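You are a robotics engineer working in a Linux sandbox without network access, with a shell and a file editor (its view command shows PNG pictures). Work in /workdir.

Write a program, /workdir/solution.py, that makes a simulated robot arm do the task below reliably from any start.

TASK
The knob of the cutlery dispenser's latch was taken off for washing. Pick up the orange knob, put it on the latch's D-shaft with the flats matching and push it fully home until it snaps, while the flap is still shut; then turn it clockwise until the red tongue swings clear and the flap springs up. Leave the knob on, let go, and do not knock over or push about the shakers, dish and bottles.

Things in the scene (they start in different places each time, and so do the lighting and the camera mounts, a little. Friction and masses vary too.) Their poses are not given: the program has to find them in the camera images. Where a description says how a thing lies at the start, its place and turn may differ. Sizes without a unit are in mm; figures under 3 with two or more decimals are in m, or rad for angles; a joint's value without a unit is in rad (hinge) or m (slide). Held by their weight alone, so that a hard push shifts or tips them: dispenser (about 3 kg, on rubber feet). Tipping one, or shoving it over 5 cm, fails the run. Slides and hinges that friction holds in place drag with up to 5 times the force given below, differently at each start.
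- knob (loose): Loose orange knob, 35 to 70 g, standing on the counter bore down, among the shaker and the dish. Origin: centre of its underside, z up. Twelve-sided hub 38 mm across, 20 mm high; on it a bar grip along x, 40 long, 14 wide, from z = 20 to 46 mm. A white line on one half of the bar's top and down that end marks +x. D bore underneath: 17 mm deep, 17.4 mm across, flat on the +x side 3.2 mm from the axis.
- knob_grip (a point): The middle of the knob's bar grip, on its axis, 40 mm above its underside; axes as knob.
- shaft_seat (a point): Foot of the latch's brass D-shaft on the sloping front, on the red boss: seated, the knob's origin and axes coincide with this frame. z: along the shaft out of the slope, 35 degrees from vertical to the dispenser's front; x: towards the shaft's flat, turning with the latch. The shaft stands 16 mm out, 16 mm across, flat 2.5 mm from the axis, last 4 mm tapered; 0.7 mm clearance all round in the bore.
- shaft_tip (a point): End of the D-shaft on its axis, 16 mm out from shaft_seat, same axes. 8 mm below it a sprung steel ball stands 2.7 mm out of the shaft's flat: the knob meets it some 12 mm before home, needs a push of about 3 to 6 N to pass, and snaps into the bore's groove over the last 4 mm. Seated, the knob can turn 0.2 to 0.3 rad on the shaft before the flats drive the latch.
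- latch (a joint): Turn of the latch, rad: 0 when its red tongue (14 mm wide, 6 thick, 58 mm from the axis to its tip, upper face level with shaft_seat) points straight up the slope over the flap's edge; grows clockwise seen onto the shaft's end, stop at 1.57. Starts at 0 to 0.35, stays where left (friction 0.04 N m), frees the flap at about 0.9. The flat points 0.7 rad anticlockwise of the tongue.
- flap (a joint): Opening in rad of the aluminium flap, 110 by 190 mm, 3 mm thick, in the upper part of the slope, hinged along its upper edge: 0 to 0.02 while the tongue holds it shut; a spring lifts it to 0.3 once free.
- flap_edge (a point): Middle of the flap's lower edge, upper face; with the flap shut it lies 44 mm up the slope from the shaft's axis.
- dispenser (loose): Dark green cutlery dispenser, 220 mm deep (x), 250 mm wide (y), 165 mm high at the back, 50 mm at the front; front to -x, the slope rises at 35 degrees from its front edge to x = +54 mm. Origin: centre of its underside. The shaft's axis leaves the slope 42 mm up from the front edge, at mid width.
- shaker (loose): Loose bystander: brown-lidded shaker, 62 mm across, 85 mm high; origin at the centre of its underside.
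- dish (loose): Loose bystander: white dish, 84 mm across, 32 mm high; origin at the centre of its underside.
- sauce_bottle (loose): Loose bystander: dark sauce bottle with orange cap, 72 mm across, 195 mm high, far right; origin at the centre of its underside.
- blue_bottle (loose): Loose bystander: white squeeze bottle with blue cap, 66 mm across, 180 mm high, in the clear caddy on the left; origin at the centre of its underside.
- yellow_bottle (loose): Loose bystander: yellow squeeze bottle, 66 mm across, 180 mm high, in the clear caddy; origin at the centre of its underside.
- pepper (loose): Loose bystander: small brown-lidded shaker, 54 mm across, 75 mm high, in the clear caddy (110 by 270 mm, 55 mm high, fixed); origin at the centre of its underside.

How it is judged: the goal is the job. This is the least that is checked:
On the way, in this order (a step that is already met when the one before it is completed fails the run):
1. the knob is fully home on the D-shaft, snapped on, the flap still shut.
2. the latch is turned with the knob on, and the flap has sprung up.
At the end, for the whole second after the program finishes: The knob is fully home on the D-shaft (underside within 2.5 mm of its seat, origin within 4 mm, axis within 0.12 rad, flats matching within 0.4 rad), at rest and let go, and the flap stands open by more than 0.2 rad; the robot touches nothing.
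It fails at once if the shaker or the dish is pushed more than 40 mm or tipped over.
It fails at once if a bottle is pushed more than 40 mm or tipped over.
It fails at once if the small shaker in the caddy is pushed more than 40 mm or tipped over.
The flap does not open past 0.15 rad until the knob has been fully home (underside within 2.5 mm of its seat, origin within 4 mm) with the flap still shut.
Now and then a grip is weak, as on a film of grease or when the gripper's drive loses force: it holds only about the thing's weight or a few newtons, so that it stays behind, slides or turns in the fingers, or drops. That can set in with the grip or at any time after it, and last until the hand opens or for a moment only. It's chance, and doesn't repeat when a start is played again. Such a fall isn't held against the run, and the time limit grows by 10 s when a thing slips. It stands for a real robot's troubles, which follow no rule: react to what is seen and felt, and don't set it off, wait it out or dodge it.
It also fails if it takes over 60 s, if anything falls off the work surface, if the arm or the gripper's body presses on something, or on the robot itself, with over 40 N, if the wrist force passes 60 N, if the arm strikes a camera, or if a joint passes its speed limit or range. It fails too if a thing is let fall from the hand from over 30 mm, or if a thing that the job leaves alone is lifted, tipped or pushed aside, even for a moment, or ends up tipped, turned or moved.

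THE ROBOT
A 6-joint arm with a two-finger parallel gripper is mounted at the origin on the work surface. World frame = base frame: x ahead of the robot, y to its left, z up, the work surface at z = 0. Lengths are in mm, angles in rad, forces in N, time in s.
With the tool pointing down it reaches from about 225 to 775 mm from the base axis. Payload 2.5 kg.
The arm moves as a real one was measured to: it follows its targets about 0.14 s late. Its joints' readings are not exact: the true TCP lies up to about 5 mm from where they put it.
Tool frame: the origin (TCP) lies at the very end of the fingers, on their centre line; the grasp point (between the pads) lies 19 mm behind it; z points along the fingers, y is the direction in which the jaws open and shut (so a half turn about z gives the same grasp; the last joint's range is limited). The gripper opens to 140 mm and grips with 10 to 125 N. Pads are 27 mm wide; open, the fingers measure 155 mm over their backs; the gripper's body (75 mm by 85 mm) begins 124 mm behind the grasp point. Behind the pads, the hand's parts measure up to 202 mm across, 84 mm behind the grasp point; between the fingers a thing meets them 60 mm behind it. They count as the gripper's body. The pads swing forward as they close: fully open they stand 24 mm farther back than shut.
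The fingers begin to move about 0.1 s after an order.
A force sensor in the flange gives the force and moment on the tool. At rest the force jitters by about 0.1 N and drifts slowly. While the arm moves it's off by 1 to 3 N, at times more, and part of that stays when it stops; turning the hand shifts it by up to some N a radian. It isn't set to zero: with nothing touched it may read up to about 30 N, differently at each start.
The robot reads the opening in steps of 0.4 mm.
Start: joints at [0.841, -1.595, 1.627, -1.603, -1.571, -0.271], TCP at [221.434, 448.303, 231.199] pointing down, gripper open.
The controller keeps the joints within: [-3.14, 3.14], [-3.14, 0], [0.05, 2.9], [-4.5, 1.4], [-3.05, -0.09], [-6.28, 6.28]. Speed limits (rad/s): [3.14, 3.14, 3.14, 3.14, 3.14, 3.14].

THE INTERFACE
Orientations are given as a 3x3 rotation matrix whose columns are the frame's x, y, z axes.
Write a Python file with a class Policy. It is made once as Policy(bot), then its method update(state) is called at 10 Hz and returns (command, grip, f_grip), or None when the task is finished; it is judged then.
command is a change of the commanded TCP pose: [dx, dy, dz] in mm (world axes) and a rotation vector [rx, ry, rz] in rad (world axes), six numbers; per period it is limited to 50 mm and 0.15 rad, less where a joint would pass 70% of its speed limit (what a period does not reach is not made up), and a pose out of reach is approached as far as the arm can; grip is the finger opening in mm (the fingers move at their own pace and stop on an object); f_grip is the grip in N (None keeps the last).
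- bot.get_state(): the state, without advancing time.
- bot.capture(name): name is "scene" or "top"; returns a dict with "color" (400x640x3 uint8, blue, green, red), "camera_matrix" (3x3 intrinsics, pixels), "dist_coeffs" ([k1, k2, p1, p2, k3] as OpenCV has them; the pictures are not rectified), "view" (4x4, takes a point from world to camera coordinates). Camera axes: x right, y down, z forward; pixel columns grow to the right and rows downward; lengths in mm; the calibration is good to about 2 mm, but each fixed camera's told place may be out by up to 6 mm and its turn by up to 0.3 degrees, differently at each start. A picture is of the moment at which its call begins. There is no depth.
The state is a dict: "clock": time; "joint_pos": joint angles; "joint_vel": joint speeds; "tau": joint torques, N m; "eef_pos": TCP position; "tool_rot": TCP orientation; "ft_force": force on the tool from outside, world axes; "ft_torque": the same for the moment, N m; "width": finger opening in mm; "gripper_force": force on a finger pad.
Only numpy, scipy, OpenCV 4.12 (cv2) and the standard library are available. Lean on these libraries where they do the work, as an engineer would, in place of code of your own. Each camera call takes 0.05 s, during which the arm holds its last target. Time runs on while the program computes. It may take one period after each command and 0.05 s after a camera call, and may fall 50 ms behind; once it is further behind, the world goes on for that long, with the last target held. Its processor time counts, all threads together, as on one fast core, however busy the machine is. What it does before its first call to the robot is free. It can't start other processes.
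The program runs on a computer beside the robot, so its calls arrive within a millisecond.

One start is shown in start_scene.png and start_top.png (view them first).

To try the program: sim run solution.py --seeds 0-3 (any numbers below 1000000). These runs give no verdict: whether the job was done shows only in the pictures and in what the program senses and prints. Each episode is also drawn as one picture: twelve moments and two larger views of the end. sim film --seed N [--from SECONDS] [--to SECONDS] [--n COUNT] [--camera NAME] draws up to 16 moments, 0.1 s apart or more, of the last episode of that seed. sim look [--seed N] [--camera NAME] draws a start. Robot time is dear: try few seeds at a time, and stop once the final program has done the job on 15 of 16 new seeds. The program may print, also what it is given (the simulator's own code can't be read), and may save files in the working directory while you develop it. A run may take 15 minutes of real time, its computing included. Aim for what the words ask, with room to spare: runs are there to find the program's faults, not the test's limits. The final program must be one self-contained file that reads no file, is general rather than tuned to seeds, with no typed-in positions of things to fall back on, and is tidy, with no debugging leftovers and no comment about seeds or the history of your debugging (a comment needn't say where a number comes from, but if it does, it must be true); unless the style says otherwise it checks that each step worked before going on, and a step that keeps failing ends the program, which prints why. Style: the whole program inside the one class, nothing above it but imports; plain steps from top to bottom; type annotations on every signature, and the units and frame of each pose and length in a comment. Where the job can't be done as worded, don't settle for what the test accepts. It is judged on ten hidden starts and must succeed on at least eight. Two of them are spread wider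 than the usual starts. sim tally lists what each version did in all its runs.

View /workdir/start_scene.png

View /workdir/start_top.png

```bash
cd /workdir; ls -la; sim --help; sim run --help; sim look --help; sim film --help; nproc; python3 -c "import cv2,scipy,sys;print(cv2.__version__,scipy.__version__,sys.version)"
```

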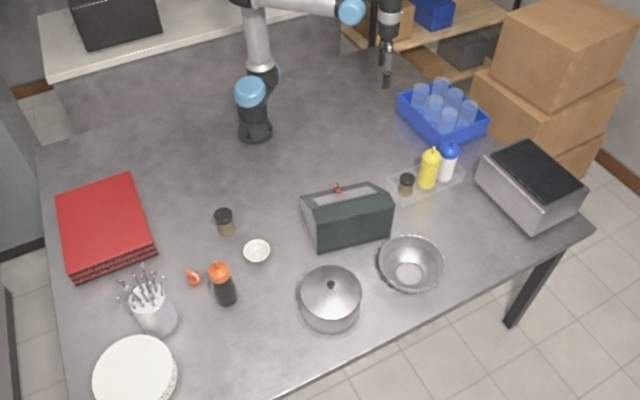

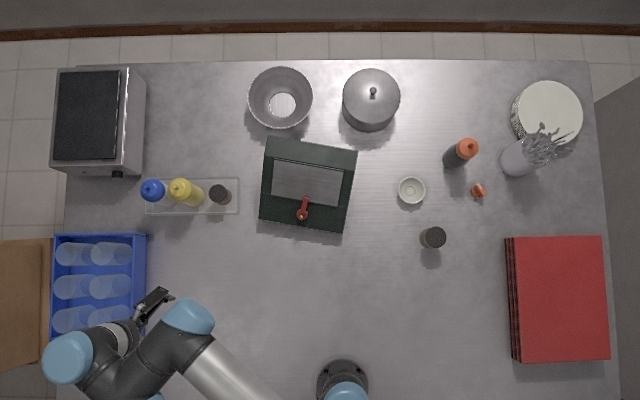

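```text
total 632
drwxr-xr-x  3 agent agent   4096 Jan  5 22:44 .
drwxr-xr-x 23 root  root    4096 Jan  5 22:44 ..
drwxr-xr-x  2 agent agent   4096 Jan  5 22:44 pics
-rw-r--r--  1 agent agent 317306 Jan  1  1970 start_scene.png
-rw-r--r--  1 agent agent 313924 Jan  1  1970 start_top.png
usage: sim [-h] {run,look,film,tally} ...

positional arguments:
  {run,look,film,tally}

options:
  -h, --help            show this help message and exit
usage: sim run [-h] [--seeds SEEDS] [--film] program

positional arguments:
  program

options:
  -h, --help     show this help message and exit
  --seeds SEEDS
  --film
usage: sim look [-h] [--seed SEED] [--camera CAMERA]

options:
  -h, --help       show this help message and exit
  --seed SEED
  --camera CAMERA
usage: sim film [-h] [--seed SEED] [--from START] [--to STOP] [--n N]
                [--camera CAMERA]

options:
  -h, --help       show this help message and exit
  --seed SEED
  --from START
  --to STOP
  --n N
  --camera CAMERA
4
4.12.0 1.16.1 3.13.15 (main, Aug  5 2026, 12:25:43) [GCC 15.3.0]
```

```bash
cd /workdir; mkdir -p data; cat > grab.py <<'E'
import numpy as np, pickle, time, os
class Policy:
    def __init__(s,bot):
        s.bot=bot
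    def update(s,st):
        d={'st':st,'top':[s.bot.capture('top') for _ in range(4)],'scene':[s.bot.capture('scene') for _ in range(4)]}
        n='data/g_%d.pkl'%time.time_ns()
        pickle.dump(d,open(n,'wb')); print(n)
        return None
E
time sim run grab.py --seeds 0-11; ls data pics; sim tally
```

```text
seed 0: ran (1.7 s)
  peaks (forces smoothed over 0.04 s; joint_speed as a share of its limit): {'wrist_N': 0.02, 'joint_speed': 0.0}
  printed:
    data/g_1799213684551918394.pkl
seed 1: ran (1.7 s)
  peaks (forces smoothed over 0.04 s; joint_speed as a share of its limit): {'wrist_N': 0.02, 'joint_speed': 0.0}
  printed:
    data/g_1799213684722398144.pkl
seed 2: ran (1.7 s)
  peaks (forces smoothed over 0.04 s; joint_speed as a share of its limit): {'wrist_N': 0.02, 'joint_speed': 0.0}
  printed:
    data/g_1799213684768038244.pkl
seed 3: ran (1.7 s)
  peaks (forces smoothed over 0.04 s; joint_speed as a share of its limit): {'wrist_N': 0.02, 'joint_speed': 0.0}
  printed:
    data/g_1799213684389646993.pkl
seed 4: ran (1.7 s)
  peaks (forces smoothed over 0.04 s; joint_speed as a share of its limit): {'wrist_N': 0.02, 'joint_speed': 0.0}
  printed:
    data/g_1799213691176261124.pkl
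seed 5: ran (1.7 s)
  peaks (forces smoothed over 0.04 s; joint_speed as a share of its limit): {'wrist_N': 0.02, 'joint_speed': 0.0}
  printed:
    data/g_1799213691094646253.pkl
seed 6: ran (1.7 s)
  peaks (forces smoothed over 0.04 s; joint_speed as a share of its limit): {'wrist_N': 0.02, 'joint_speed': 0.0}
  printed:
    data/g_1799213691830629842.pkl
seed 7: ran (1.7 s)
  peaks (forces smoothed over 0.04 s; joint_speed as a share of its limit): {'wrist_N': 0.02, 'joint_speed': 0.0}
  printed:
    data/g_1799213691888412879.pkl
seed 8: ran (1.7 s)
  peaks (forces smoothed over 0.04 s; joint_speed as a share of its limit): {'wrist_N': 0.02, 'joint_speed': 0.0}
  printed:
    data/g_1799213698520080030.pkl
seed 9: ran (1.7 s)
  peaks (forces smoothed over 0.04 s; joint_speed as a share of its limit): {'wrist_N': 0.02, 'joint_speed': 0.0}
  printed:
    data/g_1799213697844279782.pkl
seed 10: ran (1.7 s)
  peaks (forces smoothed over 0.04 s; joint_speed as a share of its limit): {'wrist_N': 0.02, 'joint_speed': 0.0}
  printed:
    data/g_1799213698982507857.pkl
seed 11: ran (1.7 s)
  peaks (forces smoothed over 0.04 s; joint_speed as a share of its limit): {'wrist_N': 0.02, 'joint_speed': 0.0}
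  printed:
    data/g_1799213699462631991.pkl
12 run
data:
g_1799213684389646993.pkl
g_1799213684551918394.pkl
g_1799213684722398144.pkl
g_1799213684768038244.pkl
g_1799213691094646253.pkl
g_1799213691176261124.pkl
g_1799213691830629842.pkl
g_1799213691888412879.pkl
g_1799213697844279782.pkl
g_1799213698520080030.pkl
g_1799213698982507857.pkl
g_1799213699462631991.pkl

pics:
version 1, grab.py: 12 runs, on seeds 0-11; peak wrist force 0 N, highest fall 0 mm, largest shift of a thing to be left alone 0 mm
The program as it stands hasn't run.

real	0m22.515s
user	0m0.049s
sys	0m0.011s
```

```bash
cd /workdir/data; i=0; for n in 4551918394 4722398144 4768038244 4389646993 1176261124 1094646253 1830629842 1888412879 8520080030 7844279782 8982507857 9462631991; do mv g_*$n.pkl s$i.pkl; i=$((i+1)); done; cd ..
cat > v.py <<'E'
import pickle,cv2,numpy as np
np.set_printoptions(precision=3,suppress=True)
D=[pickle.load(open(f'data/s{i}.pkl','rb')) for i in range(12)]
print(D[0]['st'])
for d in D[:3]:
  for c in('top','scene'):
    x=d[c][0];V=np.array(x['view']);print(c,x['camera_matrix'],x['dist_coeffs'],V,-V[:3,:3].T@V[:3,3],np.std(d[c][0]['color'].astype(float)-d[c][1]['color']),sep='\n')
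for c in('top','scene'):
  cv2.imwrite(f'm_{c}.png',np.vstack([np.hstack([D[r*3+k][c][0]['color'] for k in range(3)]) for r in range(4)]))
E
python3 v.py
```

View /workdir/m_top.png

View /workdir/m_scene.png

```text
{'clock': 0.0, 'joint_pos': array([ 0.841, -1.595,  1.627, -1.603, -1.571, -0.271]), 'joint_vel': array([ 0.001, -0.   , -0.001, -0.001, -0.001, -0.   ]), 'tau': array([  0.006, -22.652, -23.7  ,  -2.638,  -0.003,   0.003]), 'eef_pos': array([221.43 , 448.286, 231.186]), 'tool_rot': array([[ 0.443,  0.897, -0.   ],
       [ 0.897, -0.443, -0.   ],
       [-0.   , -0.   , -1.   ]]), 'ft_force': array([  3.588,   6.15 , -10.254]), 'ft_torque': array([ 0.144, -0.197, -0.067]), 'gripper_force': 0.0, 'width': 139.86700000000002}
top
[[422.893   0.    330.336]
 [  0.    422.893 199.671]
 [  0.      0.      1.   ]]
[-0.061  0.     0.     0.     0.   ]
[[  -0.007   -1.       0.002   28.692]
 [  -0.989    0.007   -0.146  546.069]
 [   0.146   -0.003   -0.989 1181.002]
 [   0.       0.       0.       1.   ]]
[ 368.287   28.305 1247.936]
2.1923484427969773
scene
[[467.45    0.    318.443]
 [  0.    467.45  192.964]
 [  0.      0.      1.   ]]
[-0.08  0.    0.    0.    0.  ]
[[   0.477    0.879    0.003 -285.844]
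 [   0.665   -0.358   -0.656 -255.313]
 [  -0.575    0.315   -0.755 1892.558]
 [   0.       0.       0.       1.   ]]
[1394.552 -436.321 1262.345]
2.14770229484826
top
[[422.893   0.    330.336]
 [  0.    422.893 199.671]
 [  0.      0.      1.   ]]
[-0.061  0.     0.     0.     0.   ]
[[  -0.02    -1.      -0.004   50.78 ]
 [  -0.988    0.02    -0.154  541.748]
 [   0.155    0.001   -0.988 1199.516]
 [   0.       0.       0.       1.   ]]
[ 350.781   38.877 1268.995]
2.1357913991561452
scene
[[467.45    0.    318.443]
 [  0.    467.45  192.964]
 [  0.      0.      1.   ]]
[-0.08  0.    0.    0.    0.  ]
[[   0.495    0.869    0.007 -303.44 ]
 [   0.646   -0.363   -0.671 -247.677]
 [  -0.58     0.337   -0.741 1872.64 ]
 [   0.       0.       0.       1.   ]]
[1397.345 -457.735 1223.971]
2.1933674907648903
top
[[422.893   0.    330.336]
 [  0.    422.893 199.671]
 [  0.      0.      1.   ]]
[-0.061  0.     0.     0.     0.   ]
[[   0.014   -1.       0.027   16.081]
 [  -0.989   -0.018   -0.15   549.716]
 [   0.15    -0.025   -0.988 1206.532]
 [   0.       0.       0.       1.   ]]
[ 362.21    55.832 1274.305]
2.4152245027997057
scene
[[467.45    0.    318.443]
 [  0.    467.45  192.964]
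 [  0.      0.      1.   ]]
[-0.08  0.    0.    0.    0.  ]
[[   0.478    0.878   -0.014 -279.994]
 [   0.659   -0.369   -0.656 -271.575]
 [  -0.581    0.304   -0.755 1894.645]
 [   0.       0.       0.       1.   ]]
[1413.86  -430.164 1248.115]
2.041672614820055
```

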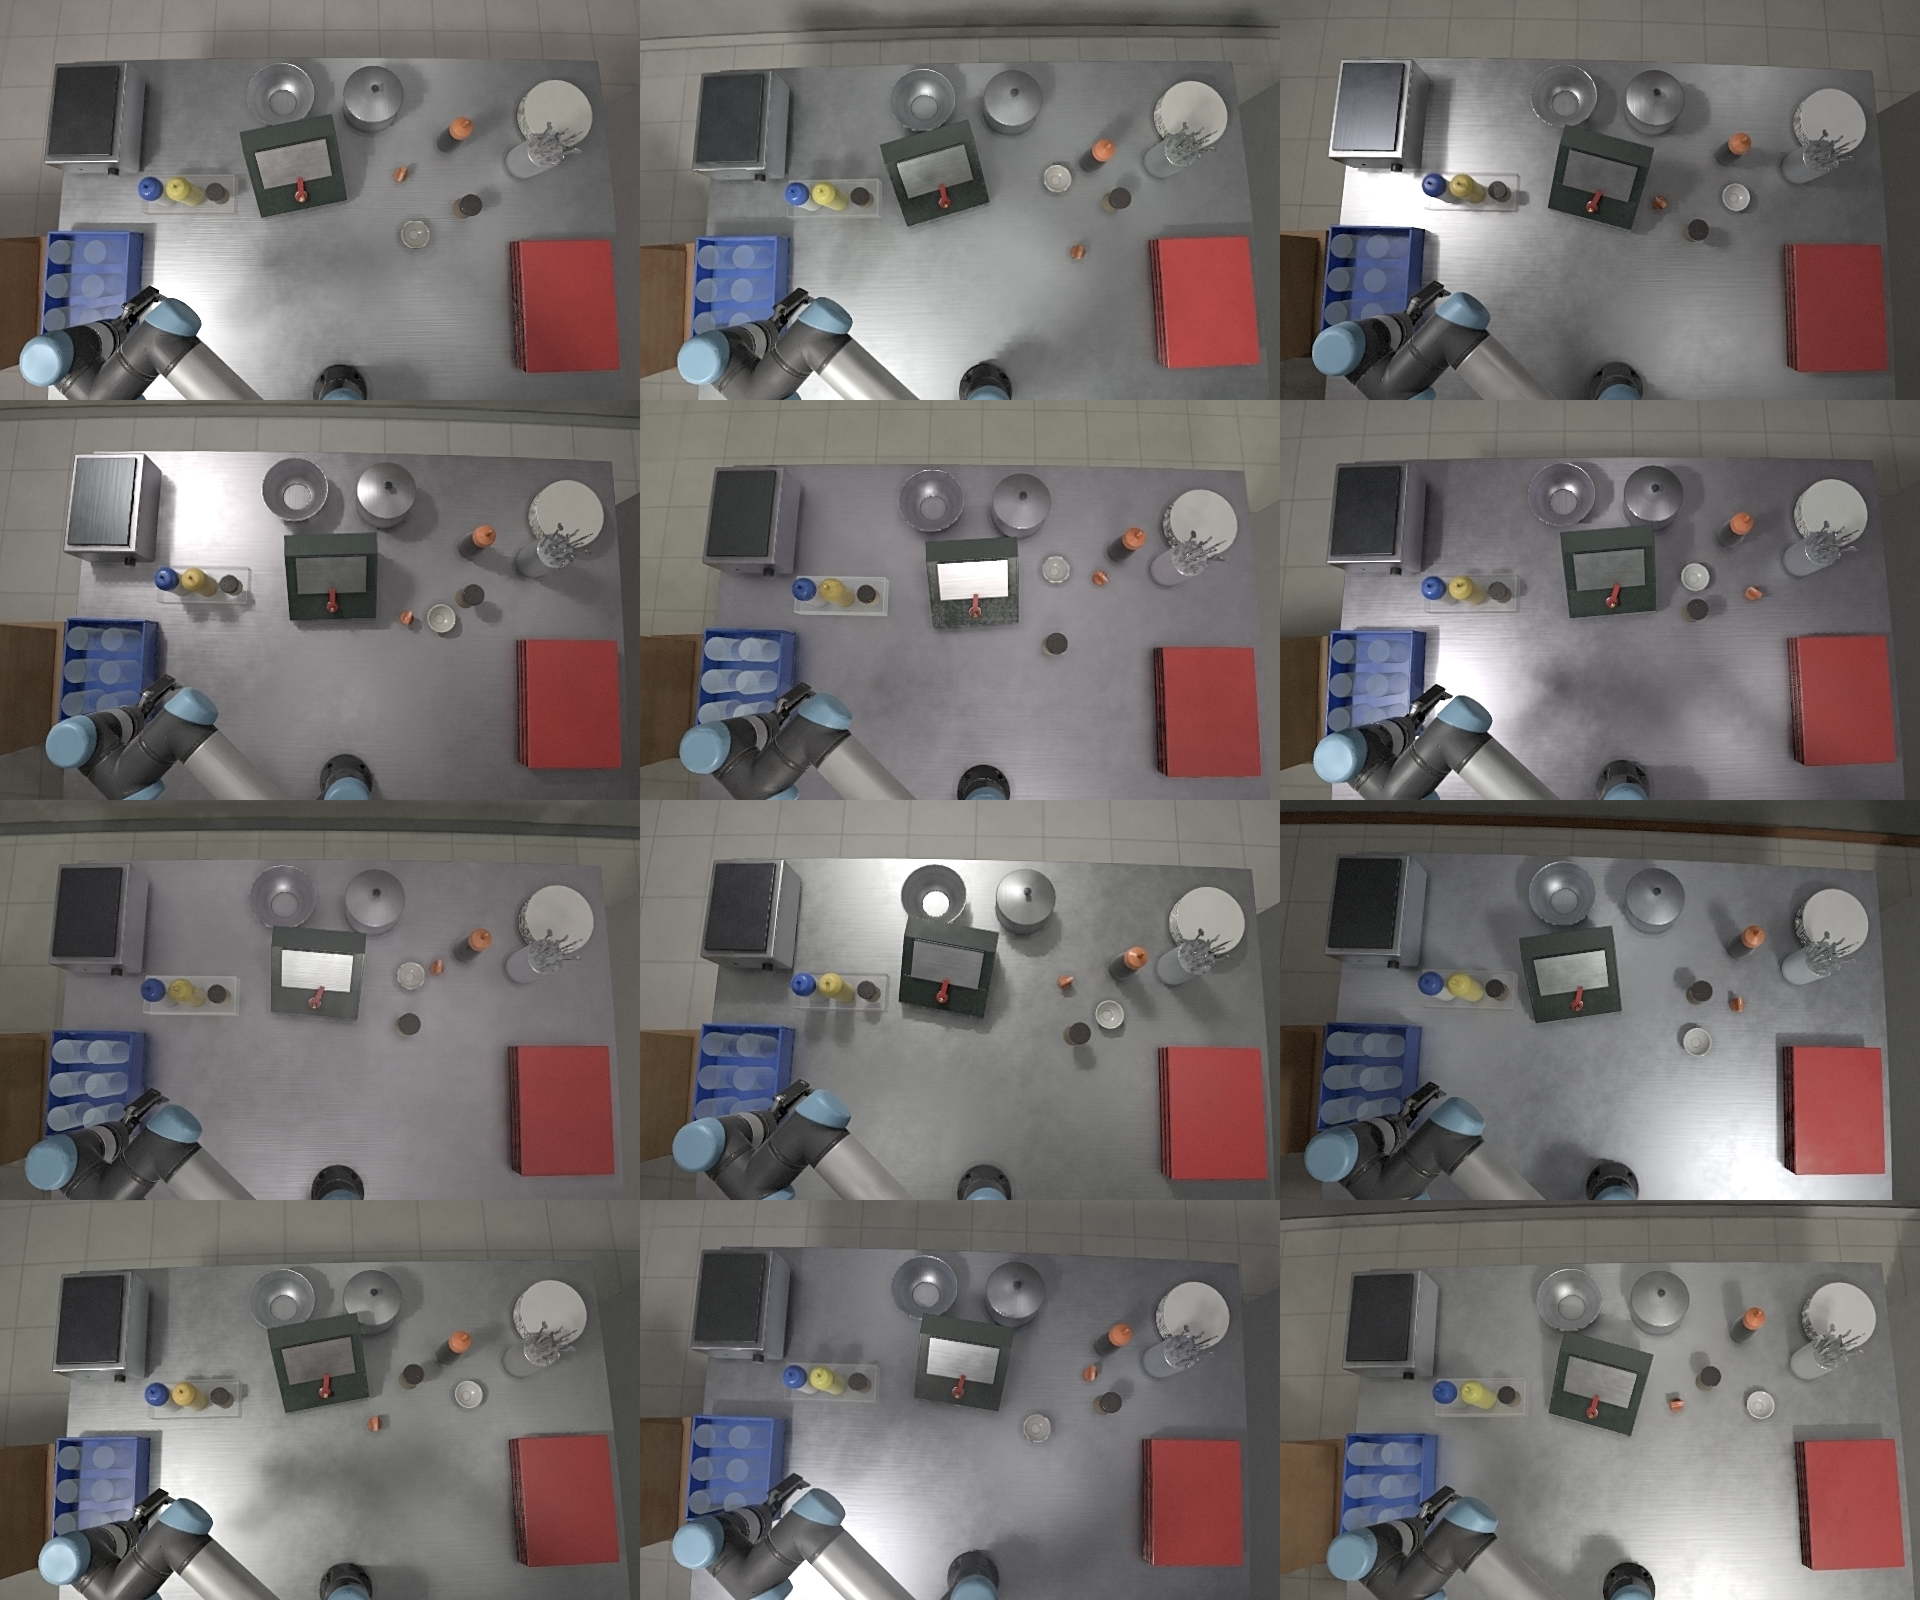

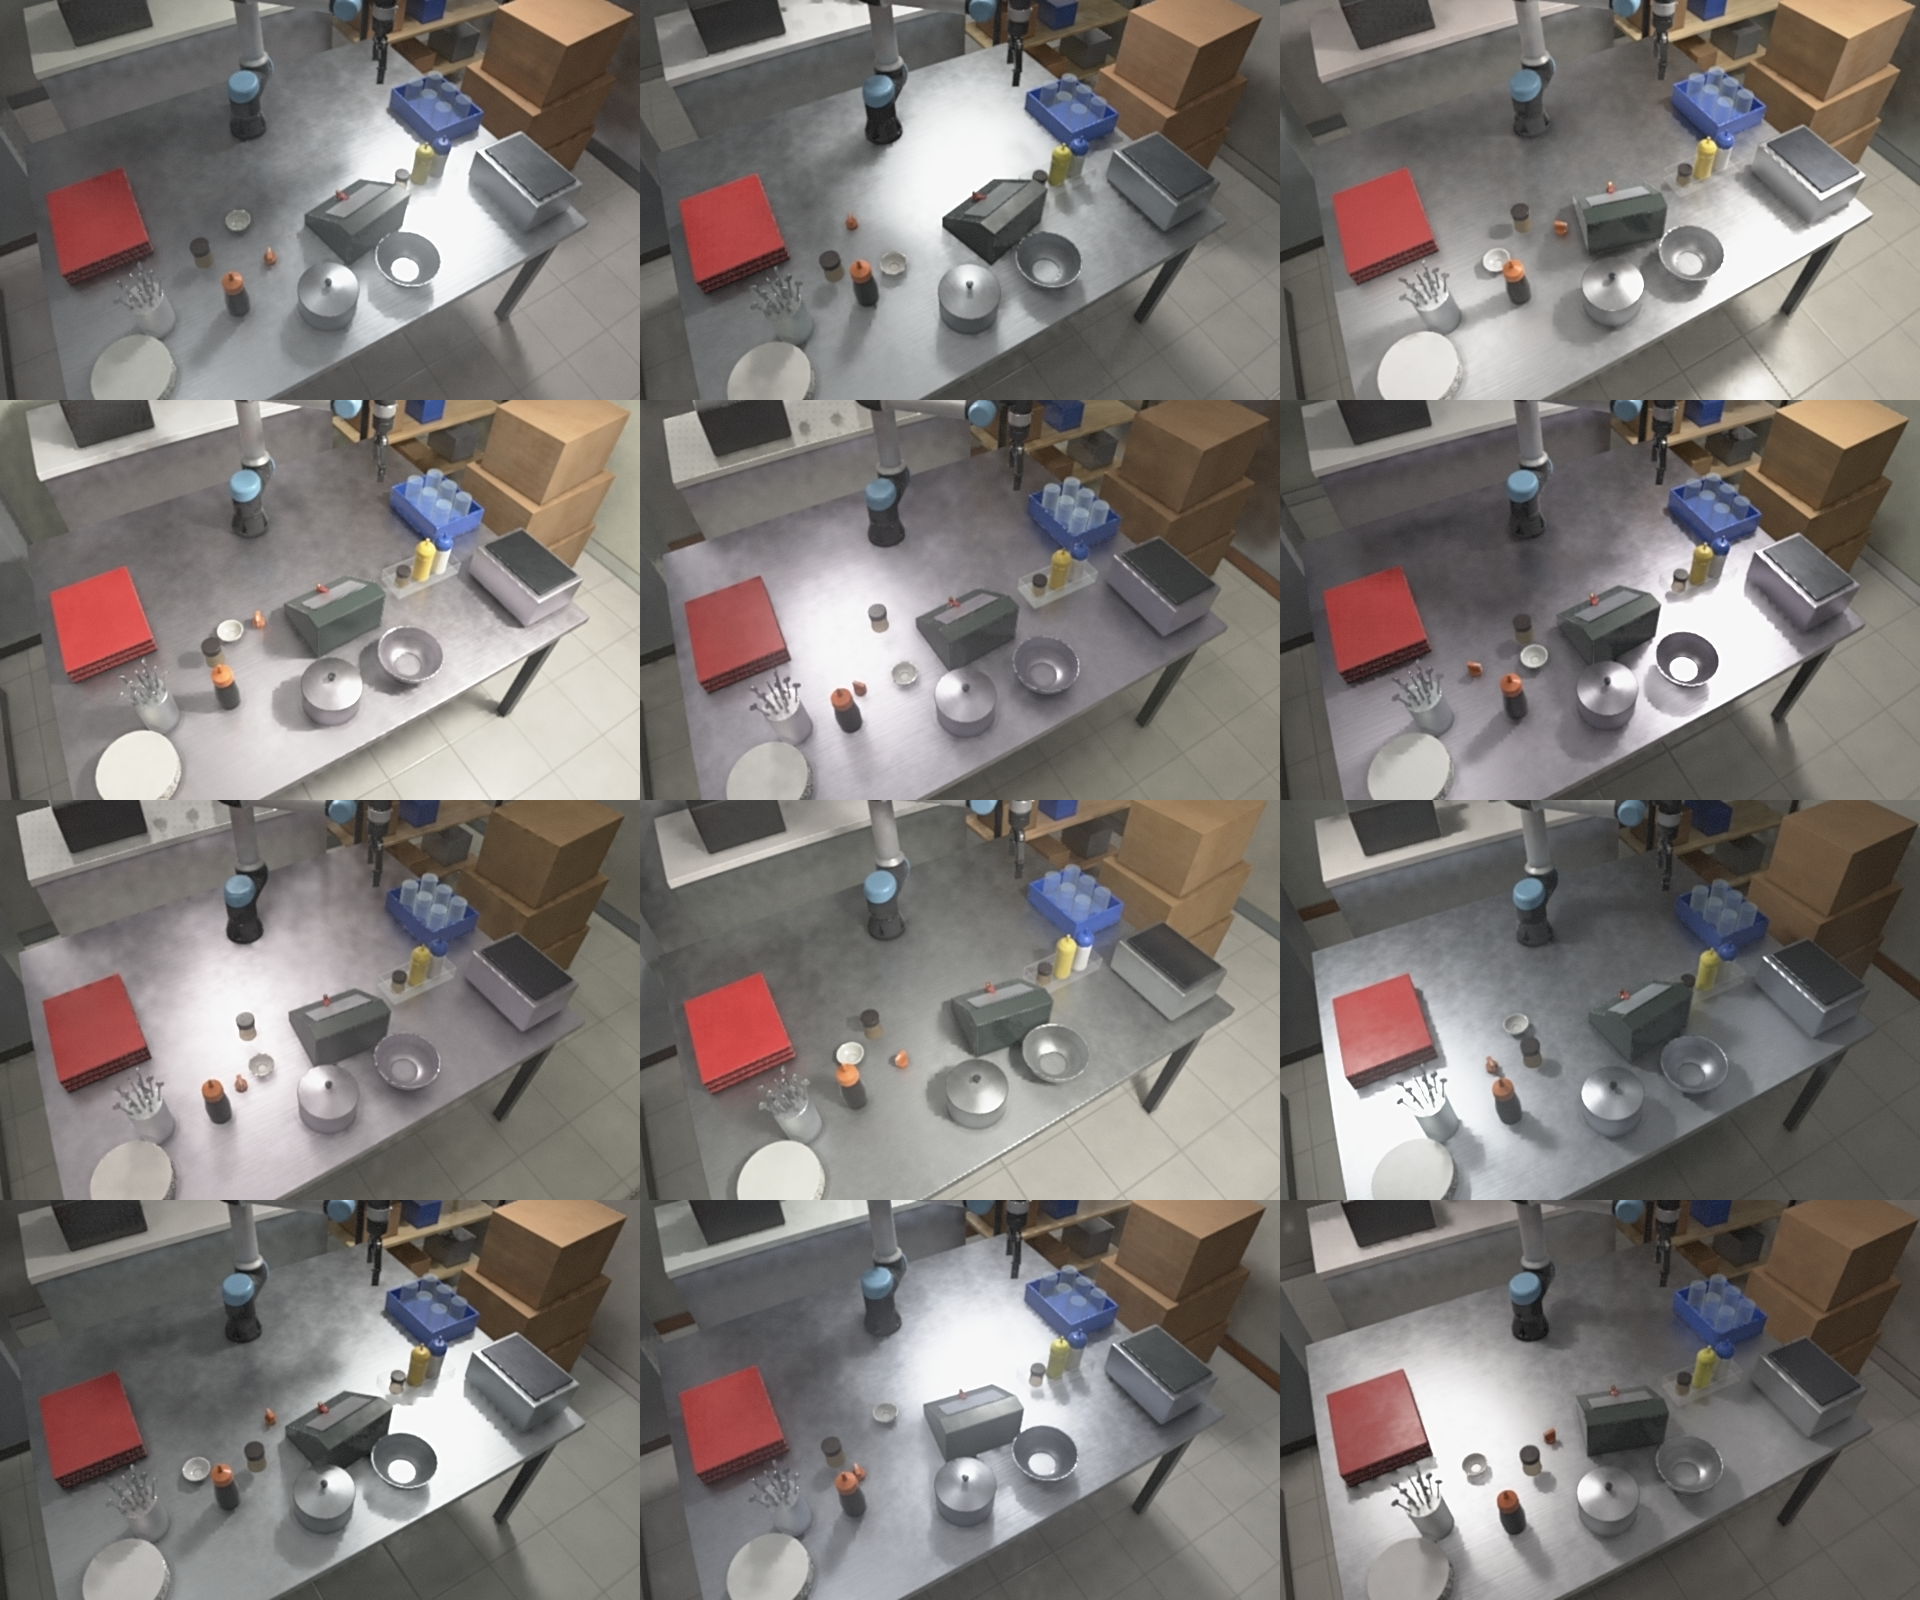

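```bash
cd /workdir; cat > v2.py <<'E'
import pickle,cv2,numpy as np
D=[pickle.load(open(f'data/s{i}.pkl','rb')) for i in range(12)]
kt=[(401,174),(438,252),(380,203),(407,218),(460,178),(473,193),(437,167),(426,182),(457,204),(375,223),(451,173),(396,204)]
ks=[(270,257),(212,222),(280,228),(259,220),(220,288),(194,268),(241,283),(262,259),(211,265),(270,217),(218,273),(270,236)]
def av(d,c): return np.mean([x['color'] for x in d[c]],0).astype(np.uint8)
def crop(im,p,r,s): return cv2.resize(im[p[1]-r:p[1]+r,p[0]-r:p[0]+r],None,fx=s,fy=s,interpolation=cv2.INTER_NEAREST)
T=[np.hstack([crop(av(d,'top'),a,13,10),crop(av(d,'scene'),b,13,10)]) for d,a,b in zip(D,kt,ks)]
cv2.imwrite('k.png',np.vstack([np.hstack(T[r*3:r*3+3]) for r in range(4)]))
T=[crop(av(d,'top'),(312,175),66,4) for d in D]
cv2.imwrite('d.png',np.vstack([np.hstack(T[r*4:r*4+4]) for r in range(3)]))
E
python3 v2.py
```

View /workdir/k.png

View /workdir/d.png

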